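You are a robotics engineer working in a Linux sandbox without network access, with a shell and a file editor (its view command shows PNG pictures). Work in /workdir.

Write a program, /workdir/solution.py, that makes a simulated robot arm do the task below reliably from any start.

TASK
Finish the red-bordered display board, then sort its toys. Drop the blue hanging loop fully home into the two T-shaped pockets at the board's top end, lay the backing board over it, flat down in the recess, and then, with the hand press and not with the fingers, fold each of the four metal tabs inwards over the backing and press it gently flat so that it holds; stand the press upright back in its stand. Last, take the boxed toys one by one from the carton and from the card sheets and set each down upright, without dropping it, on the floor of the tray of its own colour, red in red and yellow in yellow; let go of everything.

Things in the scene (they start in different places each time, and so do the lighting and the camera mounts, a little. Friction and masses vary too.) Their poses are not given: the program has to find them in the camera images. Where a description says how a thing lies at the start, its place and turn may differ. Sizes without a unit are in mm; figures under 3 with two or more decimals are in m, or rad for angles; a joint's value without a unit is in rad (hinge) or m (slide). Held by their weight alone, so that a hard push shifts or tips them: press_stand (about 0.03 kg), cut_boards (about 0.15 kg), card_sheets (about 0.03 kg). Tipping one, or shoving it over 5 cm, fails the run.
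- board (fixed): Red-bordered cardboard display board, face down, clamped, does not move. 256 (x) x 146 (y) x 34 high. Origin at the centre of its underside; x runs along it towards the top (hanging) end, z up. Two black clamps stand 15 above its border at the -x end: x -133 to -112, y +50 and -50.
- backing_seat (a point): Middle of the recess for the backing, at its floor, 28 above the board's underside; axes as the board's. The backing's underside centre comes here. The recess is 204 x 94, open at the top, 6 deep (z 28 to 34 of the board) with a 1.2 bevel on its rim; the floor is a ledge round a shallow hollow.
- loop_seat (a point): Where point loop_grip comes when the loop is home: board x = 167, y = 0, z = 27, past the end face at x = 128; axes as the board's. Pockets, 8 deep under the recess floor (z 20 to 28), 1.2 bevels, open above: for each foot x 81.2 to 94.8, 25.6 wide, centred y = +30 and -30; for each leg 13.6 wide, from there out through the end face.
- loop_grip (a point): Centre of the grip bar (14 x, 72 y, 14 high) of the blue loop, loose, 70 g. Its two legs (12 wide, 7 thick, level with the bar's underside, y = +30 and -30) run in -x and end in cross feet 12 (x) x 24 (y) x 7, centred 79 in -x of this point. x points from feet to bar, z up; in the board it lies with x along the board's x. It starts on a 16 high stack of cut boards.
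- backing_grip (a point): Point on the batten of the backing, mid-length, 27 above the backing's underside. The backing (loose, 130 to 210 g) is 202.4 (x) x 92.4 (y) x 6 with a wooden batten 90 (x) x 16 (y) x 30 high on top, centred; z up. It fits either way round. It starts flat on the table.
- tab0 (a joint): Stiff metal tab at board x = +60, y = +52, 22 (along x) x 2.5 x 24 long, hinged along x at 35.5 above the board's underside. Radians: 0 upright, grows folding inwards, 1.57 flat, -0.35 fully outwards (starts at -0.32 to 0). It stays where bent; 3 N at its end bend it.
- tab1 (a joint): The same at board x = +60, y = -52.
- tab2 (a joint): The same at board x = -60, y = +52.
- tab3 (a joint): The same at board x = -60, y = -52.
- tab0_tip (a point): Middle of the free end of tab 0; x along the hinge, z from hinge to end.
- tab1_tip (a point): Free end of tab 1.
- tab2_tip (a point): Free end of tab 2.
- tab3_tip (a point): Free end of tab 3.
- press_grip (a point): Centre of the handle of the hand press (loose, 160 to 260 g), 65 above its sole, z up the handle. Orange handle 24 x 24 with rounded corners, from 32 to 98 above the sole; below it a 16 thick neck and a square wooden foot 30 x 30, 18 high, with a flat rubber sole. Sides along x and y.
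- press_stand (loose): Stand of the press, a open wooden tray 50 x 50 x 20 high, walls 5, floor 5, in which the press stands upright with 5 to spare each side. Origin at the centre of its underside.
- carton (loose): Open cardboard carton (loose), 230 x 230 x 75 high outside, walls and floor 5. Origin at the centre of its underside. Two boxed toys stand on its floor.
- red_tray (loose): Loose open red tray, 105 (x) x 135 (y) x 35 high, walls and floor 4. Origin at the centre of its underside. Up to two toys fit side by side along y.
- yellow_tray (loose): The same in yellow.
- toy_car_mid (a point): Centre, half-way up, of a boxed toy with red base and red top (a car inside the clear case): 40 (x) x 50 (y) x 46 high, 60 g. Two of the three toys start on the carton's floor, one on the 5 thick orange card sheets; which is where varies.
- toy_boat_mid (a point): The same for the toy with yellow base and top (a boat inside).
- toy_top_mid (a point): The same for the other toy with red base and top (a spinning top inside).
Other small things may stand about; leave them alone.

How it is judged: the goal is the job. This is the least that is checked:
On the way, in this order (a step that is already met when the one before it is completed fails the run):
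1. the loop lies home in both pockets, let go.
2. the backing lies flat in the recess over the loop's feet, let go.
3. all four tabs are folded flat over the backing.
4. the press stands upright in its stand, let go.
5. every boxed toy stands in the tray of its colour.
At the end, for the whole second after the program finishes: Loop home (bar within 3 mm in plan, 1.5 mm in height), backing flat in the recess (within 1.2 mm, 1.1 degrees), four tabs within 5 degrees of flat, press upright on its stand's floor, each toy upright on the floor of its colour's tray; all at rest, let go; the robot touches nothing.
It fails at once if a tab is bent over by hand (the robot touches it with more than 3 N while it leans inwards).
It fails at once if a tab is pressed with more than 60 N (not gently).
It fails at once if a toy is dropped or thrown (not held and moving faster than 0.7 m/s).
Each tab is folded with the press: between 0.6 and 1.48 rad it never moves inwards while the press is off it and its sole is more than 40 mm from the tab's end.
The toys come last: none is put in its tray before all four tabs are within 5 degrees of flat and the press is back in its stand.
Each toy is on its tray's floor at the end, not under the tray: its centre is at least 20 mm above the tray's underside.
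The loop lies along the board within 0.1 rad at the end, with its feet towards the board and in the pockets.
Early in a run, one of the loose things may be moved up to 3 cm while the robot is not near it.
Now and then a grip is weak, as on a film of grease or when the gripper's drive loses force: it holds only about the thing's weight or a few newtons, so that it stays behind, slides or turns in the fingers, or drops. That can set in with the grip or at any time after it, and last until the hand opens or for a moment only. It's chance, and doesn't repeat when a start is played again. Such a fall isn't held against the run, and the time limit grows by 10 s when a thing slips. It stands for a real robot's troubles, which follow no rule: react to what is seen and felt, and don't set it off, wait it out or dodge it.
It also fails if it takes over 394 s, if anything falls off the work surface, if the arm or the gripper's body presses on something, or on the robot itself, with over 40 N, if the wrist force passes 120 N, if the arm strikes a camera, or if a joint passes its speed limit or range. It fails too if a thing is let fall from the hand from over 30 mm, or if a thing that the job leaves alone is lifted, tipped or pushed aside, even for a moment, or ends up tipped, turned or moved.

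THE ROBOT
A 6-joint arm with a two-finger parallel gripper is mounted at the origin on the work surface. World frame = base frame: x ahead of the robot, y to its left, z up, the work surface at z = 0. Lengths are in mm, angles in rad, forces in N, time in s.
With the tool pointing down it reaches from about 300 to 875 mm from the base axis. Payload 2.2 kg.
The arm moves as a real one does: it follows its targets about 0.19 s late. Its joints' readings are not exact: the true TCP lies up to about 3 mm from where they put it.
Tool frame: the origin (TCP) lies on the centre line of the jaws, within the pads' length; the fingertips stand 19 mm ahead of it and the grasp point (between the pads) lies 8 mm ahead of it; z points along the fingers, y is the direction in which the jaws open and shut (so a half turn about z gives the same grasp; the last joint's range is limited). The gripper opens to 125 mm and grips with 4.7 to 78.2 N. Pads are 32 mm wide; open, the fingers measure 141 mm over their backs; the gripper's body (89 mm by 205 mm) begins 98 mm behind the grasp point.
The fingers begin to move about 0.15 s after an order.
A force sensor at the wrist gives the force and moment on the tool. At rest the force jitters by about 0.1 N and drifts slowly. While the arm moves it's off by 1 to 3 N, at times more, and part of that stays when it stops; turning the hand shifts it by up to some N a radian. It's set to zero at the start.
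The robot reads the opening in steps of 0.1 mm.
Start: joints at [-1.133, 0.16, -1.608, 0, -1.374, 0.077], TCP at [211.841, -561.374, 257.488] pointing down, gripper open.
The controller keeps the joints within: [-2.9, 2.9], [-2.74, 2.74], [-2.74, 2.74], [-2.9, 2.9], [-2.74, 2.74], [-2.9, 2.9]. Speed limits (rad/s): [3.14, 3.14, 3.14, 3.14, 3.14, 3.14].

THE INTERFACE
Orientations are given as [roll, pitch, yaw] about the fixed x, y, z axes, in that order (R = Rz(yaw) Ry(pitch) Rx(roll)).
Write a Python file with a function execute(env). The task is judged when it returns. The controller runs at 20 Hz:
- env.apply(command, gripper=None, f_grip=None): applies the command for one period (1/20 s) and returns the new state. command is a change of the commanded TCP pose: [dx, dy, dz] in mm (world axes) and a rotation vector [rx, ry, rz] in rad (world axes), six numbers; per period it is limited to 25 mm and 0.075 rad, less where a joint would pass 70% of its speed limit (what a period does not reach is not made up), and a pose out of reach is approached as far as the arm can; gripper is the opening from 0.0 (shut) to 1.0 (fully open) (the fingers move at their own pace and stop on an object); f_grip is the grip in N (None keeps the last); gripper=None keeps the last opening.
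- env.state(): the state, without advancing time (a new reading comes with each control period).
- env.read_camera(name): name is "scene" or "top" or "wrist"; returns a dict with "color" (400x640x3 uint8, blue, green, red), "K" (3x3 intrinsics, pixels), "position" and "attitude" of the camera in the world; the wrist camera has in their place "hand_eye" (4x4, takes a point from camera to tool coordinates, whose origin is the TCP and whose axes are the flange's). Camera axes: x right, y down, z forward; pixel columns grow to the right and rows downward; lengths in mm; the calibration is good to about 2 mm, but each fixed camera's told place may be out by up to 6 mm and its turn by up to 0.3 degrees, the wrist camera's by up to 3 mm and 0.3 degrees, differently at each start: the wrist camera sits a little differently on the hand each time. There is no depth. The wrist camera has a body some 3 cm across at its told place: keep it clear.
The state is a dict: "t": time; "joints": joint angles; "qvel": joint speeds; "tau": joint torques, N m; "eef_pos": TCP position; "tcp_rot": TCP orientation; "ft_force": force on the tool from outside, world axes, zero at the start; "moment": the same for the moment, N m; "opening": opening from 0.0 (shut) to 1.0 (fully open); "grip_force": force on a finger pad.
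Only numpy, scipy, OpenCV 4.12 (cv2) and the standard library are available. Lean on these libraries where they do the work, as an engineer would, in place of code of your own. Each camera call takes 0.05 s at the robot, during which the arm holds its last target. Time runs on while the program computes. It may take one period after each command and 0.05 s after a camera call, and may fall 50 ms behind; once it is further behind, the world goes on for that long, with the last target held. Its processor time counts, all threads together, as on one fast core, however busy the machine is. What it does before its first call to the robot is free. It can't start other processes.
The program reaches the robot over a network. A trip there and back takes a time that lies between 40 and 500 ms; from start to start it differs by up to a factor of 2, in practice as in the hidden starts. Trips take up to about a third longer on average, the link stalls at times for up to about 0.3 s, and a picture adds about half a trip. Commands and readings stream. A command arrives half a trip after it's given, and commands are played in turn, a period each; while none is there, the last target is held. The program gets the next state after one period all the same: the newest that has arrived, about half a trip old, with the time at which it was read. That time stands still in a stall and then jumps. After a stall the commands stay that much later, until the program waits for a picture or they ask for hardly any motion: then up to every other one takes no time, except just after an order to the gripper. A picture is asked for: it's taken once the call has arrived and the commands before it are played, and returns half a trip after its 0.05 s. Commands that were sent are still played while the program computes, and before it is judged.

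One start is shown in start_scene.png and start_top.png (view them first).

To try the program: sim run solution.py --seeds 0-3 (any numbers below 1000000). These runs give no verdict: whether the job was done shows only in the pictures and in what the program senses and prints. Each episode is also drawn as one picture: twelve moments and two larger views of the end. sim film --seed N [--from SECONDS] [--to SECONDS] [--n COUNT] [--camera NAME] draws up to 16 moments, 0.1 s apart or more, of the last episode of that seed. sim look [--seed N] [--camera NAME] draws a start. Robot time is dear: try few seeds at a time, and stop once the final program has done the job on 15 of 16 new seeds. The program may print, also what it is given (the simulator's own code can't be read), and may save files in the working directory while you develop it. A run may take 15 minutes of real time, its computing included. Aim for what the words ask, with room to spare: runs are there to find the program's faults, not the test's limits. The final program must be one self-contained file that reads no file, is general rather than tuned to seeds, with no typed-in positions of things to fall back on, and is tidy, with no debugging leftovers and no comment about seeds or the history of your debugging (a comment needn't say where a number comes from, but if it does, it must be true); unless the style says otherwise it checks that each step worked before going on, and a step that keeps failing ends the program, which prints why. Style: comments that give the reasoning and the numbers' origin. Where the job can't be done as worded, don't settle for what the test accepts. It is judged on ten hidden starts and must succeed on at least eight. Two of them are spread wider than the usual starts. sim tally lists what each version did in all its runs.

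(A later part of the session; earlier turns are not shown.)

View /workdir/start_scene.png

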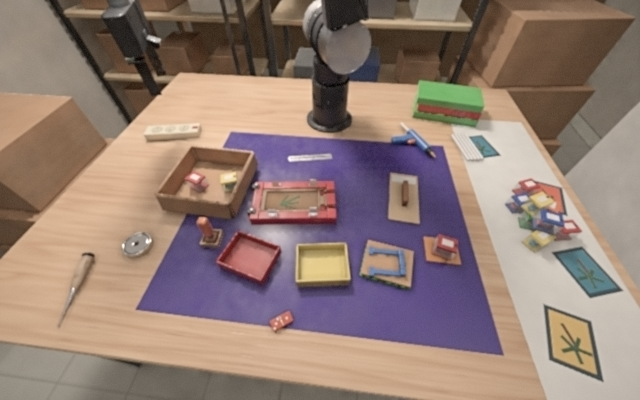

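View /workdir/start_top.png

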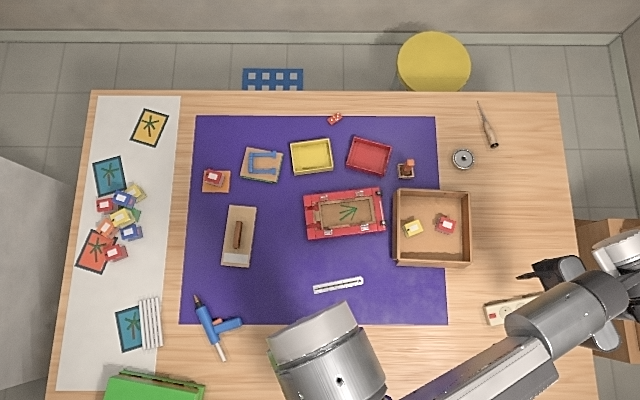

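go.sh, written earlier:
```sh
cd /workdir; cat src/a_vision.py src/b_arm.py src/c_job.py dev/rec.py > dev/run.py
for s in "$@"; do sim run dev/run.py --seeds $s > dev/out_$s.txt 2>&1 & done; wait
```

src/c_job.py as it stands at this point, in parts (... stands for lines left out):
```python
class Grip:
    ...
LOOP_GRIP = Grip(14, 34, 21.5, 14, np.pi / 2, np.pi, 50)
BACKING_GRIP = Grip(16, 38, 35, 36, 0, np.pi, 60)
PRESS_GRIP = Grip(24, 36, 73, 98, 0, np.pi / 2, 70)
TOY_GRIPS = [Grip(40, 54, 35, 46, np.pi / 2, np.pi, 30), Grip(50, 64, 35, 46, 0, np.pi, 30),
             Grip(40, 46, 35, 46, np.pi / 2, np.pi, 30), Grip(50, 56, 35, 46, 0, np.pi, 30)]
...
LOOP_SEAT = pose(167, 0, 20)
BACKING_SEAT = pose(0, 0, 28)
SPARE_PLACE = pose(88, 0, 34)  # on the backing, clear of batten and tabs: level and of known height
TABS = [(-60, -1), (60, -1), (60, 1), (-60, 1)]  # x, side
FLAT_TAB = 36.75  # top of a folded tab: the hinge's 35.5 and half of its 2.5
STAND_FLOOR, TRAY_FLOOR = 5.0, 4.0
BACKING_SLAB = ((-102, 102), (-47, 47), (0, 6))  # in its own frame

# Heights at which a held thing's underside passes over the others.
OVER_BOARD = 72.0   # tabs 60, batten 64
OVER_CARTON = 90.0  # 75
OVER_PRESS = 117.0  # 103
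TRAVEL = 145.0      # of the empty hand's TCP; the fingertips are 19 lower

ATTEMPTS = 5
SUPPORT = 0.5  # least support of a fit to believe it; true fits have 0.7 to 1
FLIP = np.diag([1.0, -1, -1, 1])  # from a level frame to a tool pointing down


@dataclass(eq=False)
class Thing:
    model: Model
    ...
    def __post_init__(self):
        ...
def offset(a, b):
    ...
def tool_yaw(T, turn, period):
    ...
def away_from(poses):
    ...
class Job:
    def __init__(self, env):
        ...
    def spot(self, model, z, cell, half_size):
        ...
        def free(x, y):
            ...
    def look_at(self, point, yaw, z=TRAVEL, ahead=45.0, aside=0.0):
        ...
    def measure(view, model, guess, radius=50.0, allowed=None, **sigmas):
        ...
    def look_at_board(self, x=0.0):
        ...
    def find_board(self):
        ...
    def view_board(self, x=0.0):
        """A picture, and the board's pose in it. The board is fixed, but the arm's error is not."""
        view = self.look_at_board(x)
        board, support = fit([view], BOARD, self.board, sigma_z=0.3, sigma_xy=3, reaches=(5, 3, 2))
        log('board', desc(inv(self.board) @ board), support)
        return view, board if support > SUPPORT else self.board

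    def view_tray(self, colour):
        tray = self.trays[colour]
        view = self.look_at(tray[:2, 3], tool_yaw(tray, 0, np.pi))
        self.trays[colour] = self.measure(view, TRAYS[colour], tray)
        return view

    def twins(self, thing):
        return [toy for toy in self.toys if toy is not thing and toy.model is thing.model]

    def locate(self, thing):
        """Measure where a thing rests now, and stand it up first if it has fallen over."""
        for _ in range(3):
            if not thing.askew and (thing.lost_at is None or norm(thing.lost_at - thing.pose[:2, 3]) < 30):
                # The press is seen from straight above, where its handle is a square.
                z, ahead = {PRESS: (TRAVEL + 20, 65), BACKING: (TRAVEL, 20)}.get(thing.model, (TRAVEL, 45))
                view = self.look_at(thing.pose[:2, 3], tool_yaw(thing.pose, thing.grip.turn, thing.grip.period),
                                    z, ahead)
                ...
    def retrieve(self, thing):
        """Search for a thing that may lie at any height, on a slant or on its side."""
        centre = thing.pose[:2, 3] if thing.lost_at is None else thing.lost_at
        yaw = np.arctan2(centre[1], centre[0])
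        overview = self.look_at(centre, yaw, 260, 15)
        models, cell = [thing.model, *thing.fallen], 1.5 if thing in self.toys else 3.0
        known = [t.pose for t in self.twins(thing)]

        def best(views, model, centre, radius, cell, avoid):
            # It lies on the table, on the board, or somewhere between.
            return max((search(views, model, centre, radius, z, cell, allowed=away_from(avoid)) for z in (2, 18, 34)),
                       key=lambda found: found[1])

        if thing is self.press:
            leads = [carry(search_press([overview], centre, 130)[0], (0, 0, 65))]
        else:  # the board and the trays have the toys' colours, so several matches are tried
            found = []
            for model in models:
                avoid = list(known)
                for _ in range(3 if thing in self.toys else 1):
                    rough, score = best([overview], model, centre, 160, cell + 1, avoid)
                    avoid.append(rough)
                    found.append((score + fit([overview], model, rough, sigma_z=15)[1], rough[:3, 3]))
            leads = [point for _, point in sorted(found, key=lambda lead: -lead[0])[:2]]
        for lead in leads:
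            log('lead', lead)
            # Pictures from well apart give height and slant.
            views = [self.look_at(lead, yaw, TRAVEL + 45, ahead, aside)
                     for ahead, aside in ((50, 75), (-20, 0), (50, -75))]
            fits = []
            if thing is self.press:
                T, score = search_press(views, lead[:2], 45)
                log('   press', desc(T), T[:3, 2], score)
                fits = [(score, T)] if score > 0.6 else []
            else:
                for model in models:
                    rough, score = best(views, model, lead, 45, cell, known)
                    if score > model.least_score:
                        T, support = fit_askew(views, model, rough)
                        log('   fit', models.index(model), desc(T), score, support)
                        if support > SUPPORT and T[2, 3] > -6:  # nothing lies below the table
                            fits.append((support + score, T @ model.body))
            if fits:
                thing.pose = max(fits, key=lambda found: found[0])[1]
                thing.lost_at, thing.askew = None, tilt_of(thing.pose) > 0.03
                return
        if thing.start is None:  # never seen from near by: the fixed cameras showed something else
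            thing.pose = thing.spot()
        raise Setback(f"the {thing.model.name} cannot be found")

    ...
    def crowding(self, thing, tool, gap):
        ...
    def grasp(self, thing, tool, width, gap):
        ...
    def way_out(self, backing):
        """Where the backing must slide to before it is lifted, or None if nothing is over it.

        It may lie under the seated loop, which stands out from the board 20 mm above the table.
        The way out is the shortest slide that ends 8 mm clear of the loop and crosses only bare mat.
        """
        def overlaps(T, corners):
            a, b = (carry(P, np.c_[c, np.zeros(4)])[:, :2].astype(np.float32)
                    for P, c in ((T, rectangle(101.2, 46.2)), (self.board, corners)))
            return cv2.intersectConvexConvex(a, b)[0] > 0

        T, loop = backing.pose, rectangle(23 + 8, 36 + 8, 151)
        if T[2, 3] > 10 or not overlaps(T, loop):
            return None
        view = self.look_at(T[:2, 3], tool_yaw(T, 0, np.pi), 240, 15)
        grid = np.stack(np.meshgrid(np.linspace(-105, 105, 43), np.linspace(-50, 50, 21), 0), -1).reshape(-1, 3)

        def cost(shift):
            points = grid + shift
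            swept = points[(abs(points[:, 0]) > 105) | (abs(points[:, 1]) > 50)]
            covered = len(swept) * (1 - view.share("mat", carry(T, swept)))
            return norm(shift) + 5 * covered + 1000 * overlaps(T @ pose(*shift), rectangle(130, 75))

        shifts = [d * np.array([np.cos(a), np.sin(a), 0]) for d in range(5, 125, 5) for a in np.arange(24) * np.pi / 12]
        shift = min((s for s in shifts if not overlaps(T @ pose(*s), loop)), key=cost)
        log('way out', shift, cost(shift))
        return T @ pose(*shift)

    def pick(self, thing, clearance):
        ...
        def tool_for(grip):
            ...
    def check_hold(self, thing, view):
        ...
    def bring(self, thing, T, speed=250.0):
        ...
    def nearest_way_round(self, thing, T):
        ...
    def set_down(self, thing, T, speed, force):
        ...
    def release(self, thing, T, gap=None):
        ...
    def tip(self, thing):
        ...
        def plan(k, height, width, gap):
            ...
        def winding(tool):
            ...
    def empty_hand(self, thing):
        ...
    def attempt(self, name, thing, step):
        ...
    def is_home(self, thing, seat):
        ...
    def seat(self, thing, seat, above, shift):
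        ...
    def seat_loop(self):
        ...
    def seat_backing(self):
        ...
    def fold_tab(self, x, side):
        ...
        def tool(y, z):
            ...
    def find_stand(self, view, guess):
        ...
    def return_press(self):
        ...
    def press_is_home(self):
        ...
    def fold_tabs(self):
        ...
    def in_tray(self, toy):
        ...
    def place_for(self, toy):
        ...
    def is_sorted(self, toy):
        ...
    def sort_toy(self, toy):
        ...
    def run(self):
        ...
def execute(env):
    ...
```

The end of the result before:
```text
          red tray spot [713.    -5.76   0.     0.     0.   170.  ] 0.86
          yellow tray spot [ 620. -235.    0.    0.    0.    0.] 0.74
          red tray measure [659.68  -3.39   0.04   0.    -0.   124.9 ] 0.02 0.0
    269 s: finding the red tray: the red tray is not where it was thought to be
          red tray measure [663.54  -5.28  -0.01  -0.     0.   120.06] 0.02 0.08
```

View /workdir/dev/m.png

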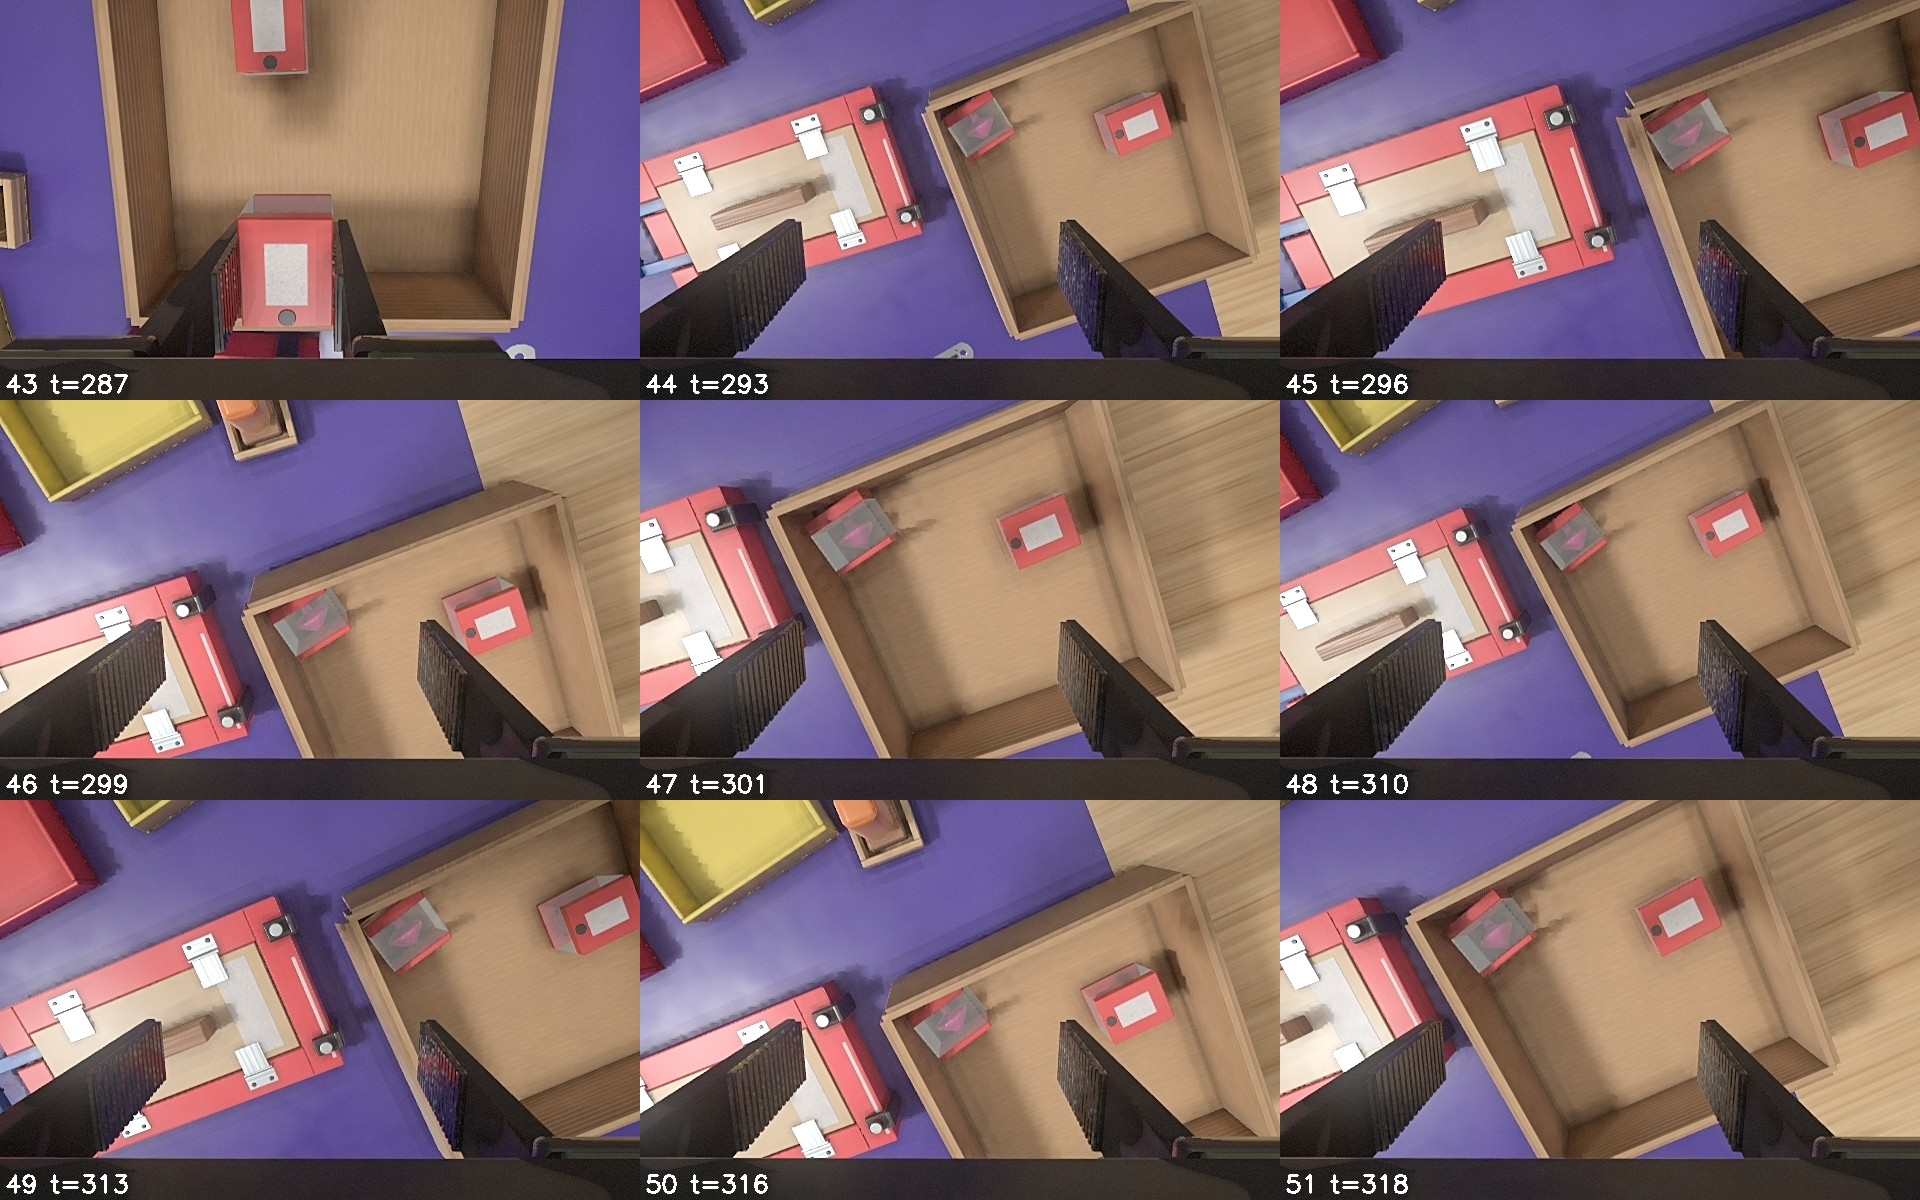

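```bash
cd /workdir; python3 - <<'E'
p='src/c_job.py';s=open(p).read()
a=s.index('    def view_tray(');b=s.index('    def twins(')
s=s[:a]+'''    def view_tray(self, colour):
        tray = self.trays[colour]
        view = self.look_at(tray[:2, 3], tool_yaw(tray, 0, np.pi))
        try:
            self.trays[colour] = self.measure(view, TRAYS[colour], tray)
        except Setback:  # something may have shoved it; the next try looks where it seems to be now
            overview = self.look_at(tray[:2, 3], azimuth(tray), OVERVIEW, 15)
            self.trays[colour] = search([overview], TRAYS[colour], tray[:2, 3], 220, 0, 4)[0]
            raise
        return view

'''+s[b:]
s=s.replace("yaw, 260, 15)","yaw, OVERVIEW, 15)").replace("np.pi), 240, 15)","np.pi), OVERVIEW, 15)")
s=s.replace('''
ATTEMPTS = 5''','''OVERVIEW = 260.0    # of the TCP, for a picture of a thing's surroundings

ATTEMPTS = 5''')
open(p,'w').write(s)
E
python3 -c "
import pickle;l,p=pickle.load(open('dev/d/run_241229.pkl','rb'));print(p[0]['hand_eye'].round(2))"
sh dev/go.sh 106 107 108 109; sh dev/go.sh 110 111 112 113; cat > dev/show.sh <<'E'
for s in "$@"; do echo == $s; cut -c1-150 /workdir/dev/out_$s.txt | grep  "^    [0-9G]\|peaks\|seed\|way out\|key\|Error\|line" | grep -v "finding.*done"; done
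E
sh dev/show.sh 106 107 108 109 110 111 112 113
```

```text
[[  -0.     -0.97   -0.23   75.06]
 [   1.      0.     -0.     17.09]
 [   0.     -0.23    0.97 -186.16]
 [   0.      0.      0.      1.  ]]
== 106
seed 106: ran (215.86 s, 3.56 s of it while the program computed)
  peaks (forces smoothed over 0.04 s; joint_speed as a share of its limit): {'wrist_N': 31.27, 'joint_speed': 0.52}
    33 s: loop: done
    59 s: backing: done
    133 s: tabs: done
    163 s: red toy: done
    187 s: red toy: done
    214 s: yellow toy: done
    key 214331
seed 106 drawn, picture: /workdir/pics/film_77_106.png
== 107
seed 107: ran (249.9 s, 4.0 s of it while the program computed)
  peaks (forces smoothed over 0.04 s; joint_speed as a share of its limit): {'wrist_N': 21.44, 'joint_speed': 0.51}
    34 s: loop: done
          way out [-4.83  1.29  0.  ] 5.0
    66 s: backing: done
    76 s: tabs: the grip is down to 12 N
    87 s: tabs: the grip is down to 11 N
    166 s: tabs: done
    197 s: red toy: done
    222 s: red toy: done
    248 s: yellow toy: done
    key 210368
seed 107 drawn, picture: /workdir/pics/film_75_107.png
== 108
seed 108: ran (243.71 s, 3.62 s of it while the program computed)
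  peaks (forces smoothed over 0.04 s; joint_speed as a share of its limit): {'wrist_N': 34.0, 'joint_speed': 0.51}
    35 s: loop: done
    66 s: backing: done
    145 s: tabs: done
    177 s: red toy: done
    188 s: red toy: the grip is down to 4 N
    214 s: red toy: done
    242 s: yellow toy: done
    key 234789
seed 108 drawn, picture: /workdir/pics/film_74_108.png
== 109
seed 109: ran (229.51 s, 4.03 s of it while the program computed)
  peaks (forces smoothed over 0.04 s; joint_speed as a share of its limit): {'wrist_N': 28.58, 'joint_speed': 0.48}
    34 s: loop: done
    63 s: backing: done
    141 s: tabs: done
    173 s: red toy: done
    201 s: red toy: done
    228 s: yellow toy: done
    key 222099
seed 109 drawn, picture: /workdir/pics/film_76_109.png
== 110
seed 110: ran (227.47 s, 3.73 s of it while the program computed)
  peaks (forces smoothed over 0.04 s; joint_speed as a share of its limit): {'wrist_N': 20.73, 'joint_speed': 0.5}
    35 s: loop: done
    63 s: backing: done
    141 s: tabs: done
    173 s: red toy: done
    199 s: red toy: done
    226 s: yellow toy: done
    key 220885
seed 110 drawn, picture: /workdir/pics/film_79_110.png
== 111
seed 111: ran (248.61 s, 3.77 s of it while the program computed)
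  peaks (forces smoothed over 0.04 s; joint_speed as a share of its limit): {'wrist_N': 23.22, 'joint_speed': 0.48}
    36 s: loop: done
    66 s: backing: done
    146 s: tabs: done
    163 s: red toy: the grip is down to 4 N
    190 s: red toy: done
    220 s: red toy: done
    247 s: yellow toy: done
    key 245604
seed 111 drawn, picture: /workdir/pics/film_78_111.png
== 112
seed 112: ran (242.17 s, 3.66 s of it while the program computed)
  peaks (forces smoothed over 0.04 s; joint_speed as a share of its limit): {'wrist_N': 23.37, 'joint_speed': 0.52}
    37 s: loop: done
    68 s: backing: done
    152 s: tabs: done
    186 s: red toy: done
    213 s: red toy: done
    240 s: yellow toy: done
    key 211245
seed 112 drawn, picture: /workdir/pics/film_81_112.png
== 113
seed 113: ran (219.57 s, 4.15 s of it while the program computed)
  peaks (forces smoothed over 0.04 s; joint_speed as a share of its limit): {'wrist_N': 22.51, 'joint_speed': 0.49}
    33 s: loop: done
    61 s: backing: done
    136 s: tabs: done
    167 s: red toy: done
    193 s: red toy: done
    218 s: yellow toy: done
    key 218279
seed 113 drawn, picture: /workdir/pics/film_80_113.png
```

```bash
cd /workdir; sim tally | tail -7; python3 - <<'E'
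import pickle,numpy as np
for k in (214331,234789,222099):
    l,p=pickle.load(open(f'dev/d/run_{k}.pkl','rb'))
    f=np.array([np.linalg.norm(s['ft_force']) for _,_,s in l]);t=np.array([s['t'] for _,_,s in l])
    from scipy.signal import find_peaks
    print(k,[(round(t[i]),round(f[i])) for i in find_peaks(f,height=15,distance=60)[0]])
E
grep -h "tab -\?60\|set down" dev/out_10[689].txt dev/out_11[0-3].txt | cut -c1-70 | awk '{print $1,$2,$3,$4,$5}' | sort | awk '{printf "%s; ",$0}'; echo; grep -h "measure\|hold\|seated\|in hand" dev/out_10[0-9].txt dev/out_11[0-3].txt | awk '{k=$1" "$2" "($3~/^[a-z]/?$3:""); if(!(k in m)||$NF<m[k])m[k]=$NF} END{for(k in m)print k,m[k]}'; grep -h " measure" dev/out_10[0-9].txt dev/out_11[0-3].txt | awk '{k=$1" "$2; v=$(NF-1); if(!(k in m)||v<m[k])m[k]=v} END{for(k in m)print "score",k,m[k]}'
```

View /workdir/pics/film_74_108.png

```text
version 11, dev/rund.py: 1 runs, on seeds 21; peak wrist force 21 N, highest fall 35 mm, largest shift of a thing to be left alone 0 mm
version 12, dev/rund.py: 3 runs, on seeds 4,6,13; peak wrist force 81 N, highest fall 76 mm, largest shift of a thing to be left alone 28 mm
version 13, dev/run.py: 4 runs, on seeds 100-103; peak wrist force 48 N, highest fall 8 mm, largest shift of a thing to be left alone 18 mm
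version 14, dev/run.py: 4 runs, on seeds 101-104; peak wrist force 23 N, highest fall 0 mm, largest shift of a thing to be left alone 0 mm
version 15, dev/rund.py: 4 runs, on seeds 4,13,21,105; peak wrist force 55 N, highest fall 58 mm, largest shift of a thing to be left alone 4 mm
version 16, dev/run.py: 8 runs, on seeds 106-113; peak wrist force 34 N, highest fall 0 mm, largest shift of a thing to be left alone 0 mm
The program as it stands hasn't run.
214331 [(29, 18), (53, 17), (83, 17), (95, 19), (106, 20), (117, 20), (158, 32), (183, 27)]
234789 [(31, 21), (93, 20), (104, 21), (116, 22), (128, 22), (172, 18), (210, 18), (237, 34)]
222099 [(30, 19), (56, 20), (89, 20), (101, 20), (112, 21), (124, 21), (169, 28)]
backing set down -0.13 [-3.88; backing set down -0.31 [-3.45; backing set down -0.58 [-2.92; backing set down -3.0 None; backing set down -3.0 None; backing set down 0.05 [-3.67; backing set down 0.16 [-4.31; loop set down -0.15 [-3.6; loop set down -0.43 [-3.12; loop set down -0.58 [-2.99; loop set down -0.6 [-3.42; loop set down 0.02 [-3.11; loop set down 0.24 [-3.37; loop set down 0.32 [-2.92; press set down -0.01 [-1.42; press set down -0.08 [-1.02; press set down -0.11 [-0.48; press set down -0.18 [-0.57; press set down -0.27 [-1.36; press set down 0.06 [-0.83; press set down 0.08 [-0.88; red toy set down -0.06; red toy set down -0.09; red toy set down -0.16; red toy set down -0.77; red toy set down -0.77; red toy set down -3.0; red toy set down -3.0; red toy set down 0.21; red toy set down 0.71; red toy set down 0.91; red toy set down 1.11; red toy set down 2.39; red toy set down 4.51; red toy set down 4.83; tab -60 -1 0.07 [-4.36; tab -60 -1 0.39 [-3.45; tab -60 -1 1.48 [-4.2; tab -60 -1 1.66 [-3.92; tab -60 -1 1.72 [-3.76; tab -60 -1 1.91 [-4.11; tab -60 -1 2.47 [-4.23; tab -60 1 -0.17 [; tab -60 1 0.35 [; tab -60 1 1.31 [; tab -60 1 1.41 [; tab -60 1 1.54 [; tab -60 1 1.74 [; tab -60 1 2.18 [-0.; tab 60 -1 0.09 [-4.51; tab 60 -1 0.43 [-3.35; tab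 60 -1 1.42 [-4.37; tab 60 -1 1.53 [-4.49; tab 60 -1 1.75 [-3.62; tab 60 -1 1.85 [-4.21; tab 60 -1 2.38 [-4.01; tab 60 1 -0.17 [; tab 60 1 0.39 [; tab 60 1 1.28 [; tab 60 1 1.29 [; tab 60 1 1.57 [; tab 60 1 1.69 [; tab 60 1 2.14 [; yellow toy set down -0.04; yellow toy set down -0.04; yellow toy set down -0.15; yellow toy set down -0.34; yellow toy set down -1.03; yellow toy set down 0.16; yellow toy set down 4.3; 
yellow tray measure 1.0
press measure  0.83
board measure  0.81
yellow toy measure 0.82
backing hold  0.96
board in hand 0.89
backing measure  0.94
backing seated  0.79
yellow toy hold 0.57
red toy hold 0.51
loop seated  0.65
loop hold  0.74
red toy measure 0.67
stand measure  0.74
loop measure  0.83
red tray measure 1.0
score yellow tray 0.94
score backing measure 1.16
score red tray 0.9
score loop measure 0.97
score red toy 1.09
score stand measure 0.42
score board measure 0.86
score press measure 0.78
score yellow toy 1.05
```

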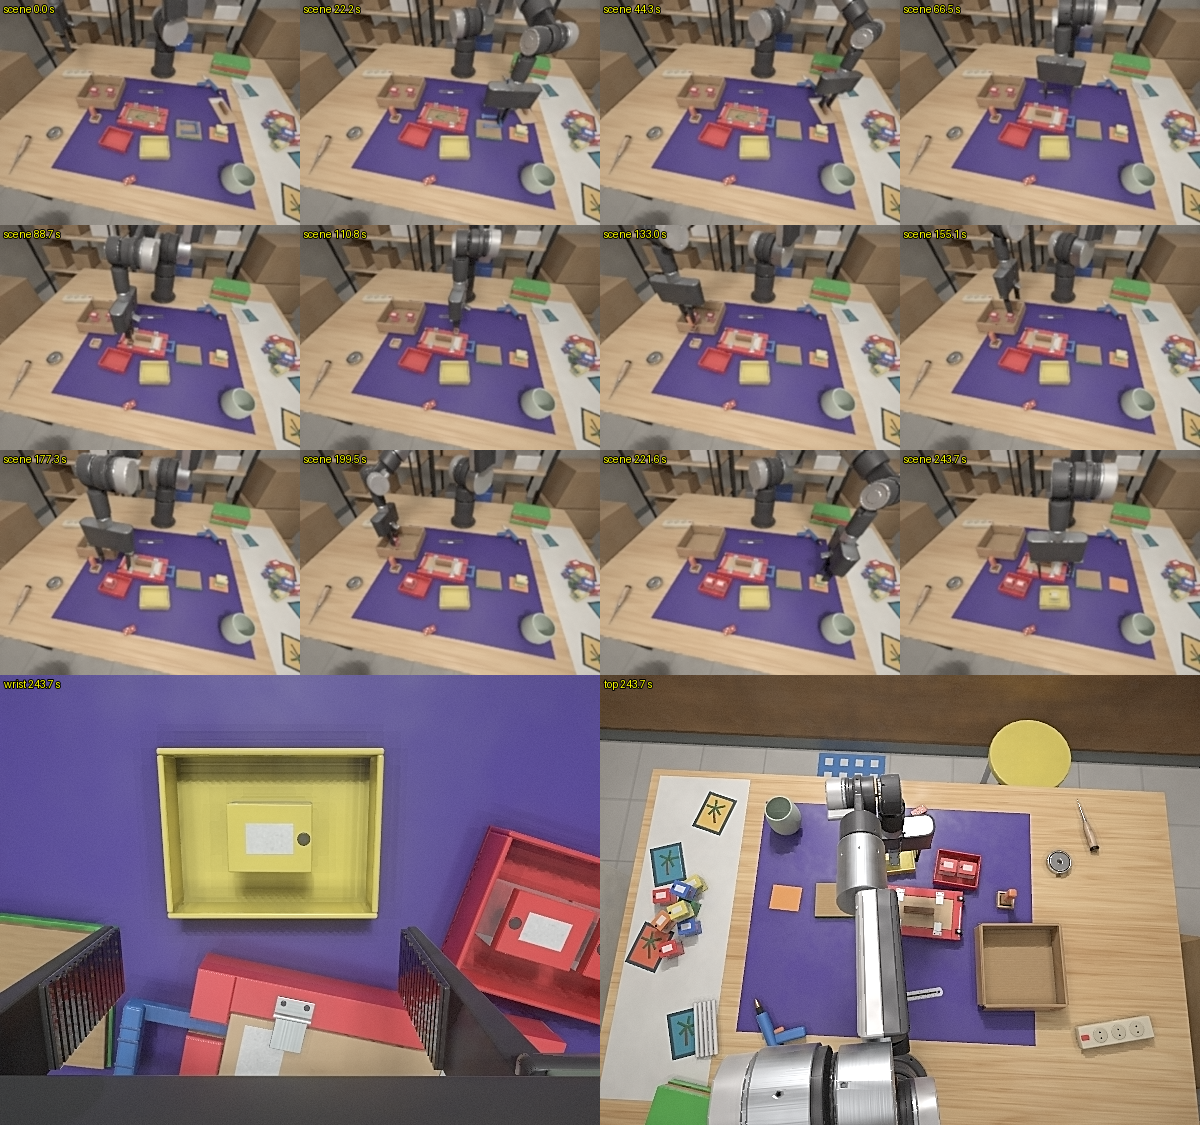

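```bash
cd /workdir; grep -h "toy\|tray m" dev/out_106.txt dev/out_108.txt dev/out_109.txt| grep -v spot | cut -c1-110; sim film --seed 100 --camera top --n 2 --from 0 --to 224
```

```text
          red tray measure [645.96  38.43  -2.24   0.    -0.     2.48] 0.95 1.0
          yellow tray measure [ 703.34 -167.84   -1.28   -0.      0.01  167.69] 0.99 1.0
          red toy measure [ 416.18 -283.37    4.89    0.     -0.     24.84] 1.27 0.87
          red toy hold [-0.02 -1.16 -0.96  0.11  0.   -0.98] 0.57
          red toy set down 4.83 [1.93 0.94 6.92]
          red tray measure [645.91  38.46  -2.59   0.     0.     2.6 ] 0.93 1.0
          red toy measure [644.34  75.42   1.59  -0.    -0.     1.87] 1.13 0.81
    163 s: red toy: done
          red toy measure [ 460.71 -390.99    4.8    -0.     -0.    161.6 ] 1.28 1.0
          red toy hold [ 0.    0.   -1.19  0.07 -0.   -0.2 ] 0.87
          red toy set down 2.39 [-1.05  0.68  5.45]
          red tray measure [645.89  38.43  -2.62   0.     0.     2.5 ] 0.9 1.0
          red toy measure [648.19   9.02   1.    -0.    -0.     3.05] 1.11 1.0
    187 s: red toy: done
          yellow toy measure [596.78 391.97   3.66   0.    -0.    19.92] 1.27 1.0
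          yellow toy hold [ 0.   -0.23  0.08  0.03 -0.   -0.03] 0.76
          yellow toy set down -0.04 [1.45 0.44 8.47]
          yellow tray measure [ 703.3  -167.86   -1.4    -0.      0.01  167.66] 0.94 1.0
          yellow toy measure [ 703.25 -167.51    1.41    0.     -0.    168.  ] 1.1 0.98
    214 s: yellow toy: done
          red tray measure [ 640.38 -165.57   -1.34    0.      0.02  173.22] 0.96 1.0
          yellow tray measure [672.14  38.61  -1.18   0.01  -0.01   9.84] 1.0 1.0
          red toy measure [ 344.62 -300.64    4.34   -0.     -0.    175.56] 1.28 0.99
          red toy hold [-0.01 -0.47 -0.6   0.1   0.   -0.16] 0.55
          red toy set down 0.91 [0.02 1.17 5.61]
          red tray measure [ 640.45 -165.61   -1.45    0.      0.01  173.22] 0.94 1.0
          red toy measure [ 637.35 -194.95    0.17    0.      0.     -6.66] 1.12 0.84
    177 s: red toy: done
          red toy measure [ 359.97 -402.31    4.48   -0.      0.     -0.96] 1.28 0.99
    188 s: red toy: the grip is down to 4 N
          red toy measure [ 360.42 -402.48    4.16    0.      0.     -0.59] 1.28 0.99
          red toy hold [-0.    0.55 -0.94 -0.14 -0.    0.15] 1.0
          red toy set down 0.71 [-1.08  0.44  5.56]
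          red tray measure [ 640.28 -165.49   -1.39    0.01    0.01  173.23] 0.91 1.0
          red toy measure [ 644.84 -130.8     2.3     0.     -0.    173.11] 1.14 0.7
    214 s: red toy: done
          yellow toy measure [526.53 358.94   4.25  -0.    -0.    -4.08] 1.29 1.0
          yellow toy hold [ 0.    1.08 -1.22 -0.08  0.   -0.3 ] 0.57
          yellow toy set down 4.3 [-1.15  0.56 10.17]
          yellow tray measure [672.22  38.59  -0.96  -0.     0.01   9.85] 0.97 1.0
          yellow toy measure [672.12  38.97   0.08  -0.     0.     9.13] 1.1 0.98
    242 s: yellow toy: done
          red tray measure [715.69  46.29  -0.72   0.    -0.    -1.12] 0.99 1.0
          yellow tray measure [ 696.63 -132.13   -0.96   -0.01   -0.      0.88] 1.0 1.0
          red toy measure [ 433.62 -306.09    4.33   -0.      0.      4.8 ] 1.29 1.0
          red toy hold [-0.08 -0.75 -1.63  0.01 -0.01  2.69] 0.69
          red toy set down 4.51 [-0.89  0.43  9.34]
          red tray measure [715.74  45.94  -0.78   0.01  -0.    -1.2 ] 0.96 1.0
          red toy measure [717.61  84.15   3.18  -0.    -0.    -1.51] 1.14 0.79
    173 s: red toy: done
          red toy measure [ 457.79 -405.07    4.37   -0.     -0.    170.63] 1.29 0.98
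          red toy hold [ 0.44 -0.32 -0.48  0.07  0.03  0.18] 0.67
          red toy set down 0.21 [-0.45  0.07  5.02]
          red tray measure [715.58  45.92  -1.15   0.01  -0.01  -1.15] 0.93 1.0
          red toy measure [715.79  15.68   0.37  -0.    -0.   178.66] 1.13 1.0
    201 s: red toy: done
          yellow toy measure [539.35 372.7    4.11   0.    -0.     7.14] 1.29 1.0
          yellow toy hold [-0.   -0.73 -0.99  0.16  0.01 -0.03] 1.0
          yellow toy set down -0.04 [-0.39  0.26 10.38]
          yellow tray measure [ 696.61 -132.13   -0.93   -0.      0.      0.85] 0.97 1.0
          yellow toy measure [ 696.92 -132.62    0.74    0.     -0.   -179.28] 1.09 0.98
    228 s: yellow toy: done
picture: /workdir/pics/part_0_100.png
```

View /workdir/pics/part_0_100.png

```bash
cd /workdir; sim film --seed 106 --camera wrist --n 12 --from 149 --to 160.5; python3 - <<'E'
import pickle,numpy as np
np.set_printoptions(precision=1,suppress=True)
l,p=pickle.load(open(f'dev/d/run_214331.pkl','rb'))
for c,g,s in l[::4]:
    if 148<s['t']<160: print(round(s['t'],1),np.array(s['eef_pos']),np.array(s['ft_force']),round(s['opening']*125,1),round(s['grip_force'],1))
E
```

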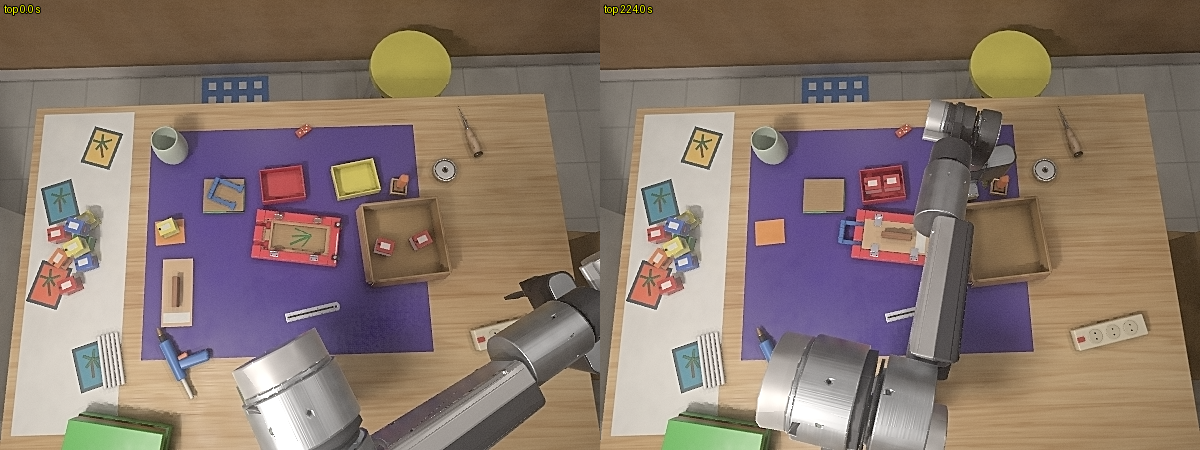

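```text
picture: /workdir/pics/part_1_106.png
148.1 [ 416.2 -283.4   39.9] [-0.3  0.2  1.4] 39.9 30.0
148.3 [ 415.9 -283.3   40. ] [ 1.1  0.  -1.5] 39.9 30.0
148.5 [ 413.9 -282.1   54.7] [-0.9 -0.3 -0.8] 39.9 30.0
148.7 [ 416.4 -283.5   85.3] [-0.2  0.7 -1.2] 39.9 30.0
148.9 [ 416.9 -283.7  112.5] [-0.3  0.2  0.9] 39.9 30.0
149.1 [ 416.4 -283.4  123.2] [-0.  -0.2 -0.3] 39.9 30.0
149.3 [ 415.7 -283.   123.9] [-0.4 -0.3 -0.6] 40.0 5.0
149.5 [ 416.  -283.2  124.5] [-0.2 -0.  -0.8] 39.9 30.0
149.7 [ 416.1 -283.4  124.8] [-0.4 -0.5 -0.3] 39.9 30.0
150.3 [ 416.1 -283.4  124.9] [-0.3  0.  -0.4] 39.9 30.0
150.5 [ 416.1 -283.4  124.9] [-0.3 -0.1 -0.6] 39.9 30.0
150.7 [ 418.2 -280.3  125. ] [-0.5 -0.1 -0.7] 39.9 30.0
150.9 [ 425. -270.  125.] [-0.5 -0.1 -1.3] 39.9 30.0
151.1 [ 436.7 -252.3  125.5] [-0.5 -1.5  0.6] 39.9 30.0
151.3 [ 451.5 -229.6  125.4] [-0.9 -1.7 -2.2] 39.9 30.0
151.5 [ 469.2 -202.5  125.2] [-2.5 -1.  -1.2] 39.9 30.0
151.7 [ 489.2 -172.1  125. ] [-2.1 -0.4  0.5] 39.9 30.0
151.9 [ 510.4 -139.4  124.7] [-3.5 -2.8 -1. ] 39.9 30.0
152.1 [ 532.2 -105.7  124.3] [-3.5 -1.8 -0.9] 39.9 30.0
152.3 [553.1 -73.4 124. ] [-0.9 -2.5 -0.1] 39.9 30.0
152.5 [575.  -39.4 123.5] [-3.7 -3.1  0.4] 39.9 30.0
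152.7 [594.4  -9.3 123. ] [-0.8 -3.8  0.6] 39.9 30.0
152.9 [610.9  16.5 122.6] [-1.1 -4.4 -1.1] 39.9 30.0
153.1 [625.7  39.6 122.2] [-1.3 -5.3 -1. ] 39.9 30.0
153.3 [636.2  56.  121.8] [-0.2 -3.8 -0.6] 39.9 30.0
153.5 [642.3  65.5 121.7] [-1.6 -5.1 -1.3] 39.9 30.0
153.7 [644.   67.4 120. ] [-1.8 -5.2  0.9] 39.9 30.0
153.9 [645.2  67.7 103.3] [-0.1 -4.9 -1. ] 39.9 30.0
154.1 [643.7  67.5  88.5] [-0.9 -4.3 -1. ] 39.9 30.0
154.3 [645.2  67.9  87.6] [-0.7 -4.8 -0.1] 39.9 30.0
154.5 [644.9  67.9  87.1] [-0.6 -4.8 -0.3] 39.9 30.0
154.7 [644.7  67.9  86.8] [-0.6 -4.6 -0.2] 39.9 30.0
154.9 [644.8  67.9  86.6] [-0.9 -4.8 -0.2] 39.9 30.0
155.1 [644.6  67.9  84.1] [-0.7 -5.  -0.3] 39.9 30.0
155.3 [644.6  67.9  81.1] [-0.6 -4.5 -0.4] 39.9 30.0
155.5 [644.7  67.9  78.2] [-0.7 -5.2 -0.7] 39.9 30.0
155.7 [644.7  67.9  75.2] [-0.5 -4.9 -0.4] 39.9 30.0
155.9 [644.7  67.9  72.3] [-0.4 -5.1  0. ] 39.9 30.0
156.1 [644.7  67.9  69.3] [-0.9 -5.  -0.9] 39.9 30.0
156.3 [644.7  67.9  66.3] [-0.2 -4.8 -0.2] 39.9 30.0
156.5 [644.7  67.9  63.3] [-0.2 -4.8 -0.2] 39.9 30.0
156.7 [644.7  67.9  60.4] [-1.  -4.8 -0.3] 39.9 30.0
156.9 [644.7  67.9  57.3] [-0.2 -5.2  0.1] 39.9 30.0
157.1 [644.7  67.9  54.3] [-0.8 -4.4 -0.7] 39.9 30.0
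157.3 [644.7  67.9  51.3] [-0.7 -4.6 -0.3] 39.9 30.0
157.5 [644.7  67.9  48.4] [-0.4 -4.9 -0.2] 39.9 30.0
157.7 [644.7  67.9  45.5] [-0.3 -4.9 -0.8] 39.9 30.0
157.9 [644.7  67.9  42.4] [-0.4 -4.5 -0.4] 39.9 30.0
158.1 [645.4  68.1  41.6] [-3.2 -4.5 11.9] 39.9 30.0
158.3 [645.5  68.1  41.5] [-8.1 -3.9 26.8] 39.9 30.0
158.5 [645.5  68.1  41.5] [-8.5 -3.9 28.1] 39.9 30.0
158.7 [645.9  68.1  40.5] [ 3.5 -4.5  1. ] 44.3 0.0
158.9 [645.4  68.1  40.6] [ 0.2 -4.9  0.7] 53.8 0.0
159.1 [645.   68.   40.7] [-0.1 -4.7  0.6] 54.0 0.0
159.3 [644.   67.8  43.7] [-0.4 -4.5 -1.6] 54.0 0.0
159.5 [645.1  68.   64.7] [-0.6 -4.2 -1.4] 54.0 0.0
159.7 [646.   68.2  96.9] [-0.3 -5.6 -0.8] 54.0 0.0
159.9 [646.2  68.2 127. ] [ 0.8 -4.1  0.2] 54.0 0.0
```

View /workdir/pics/part_1_106.png

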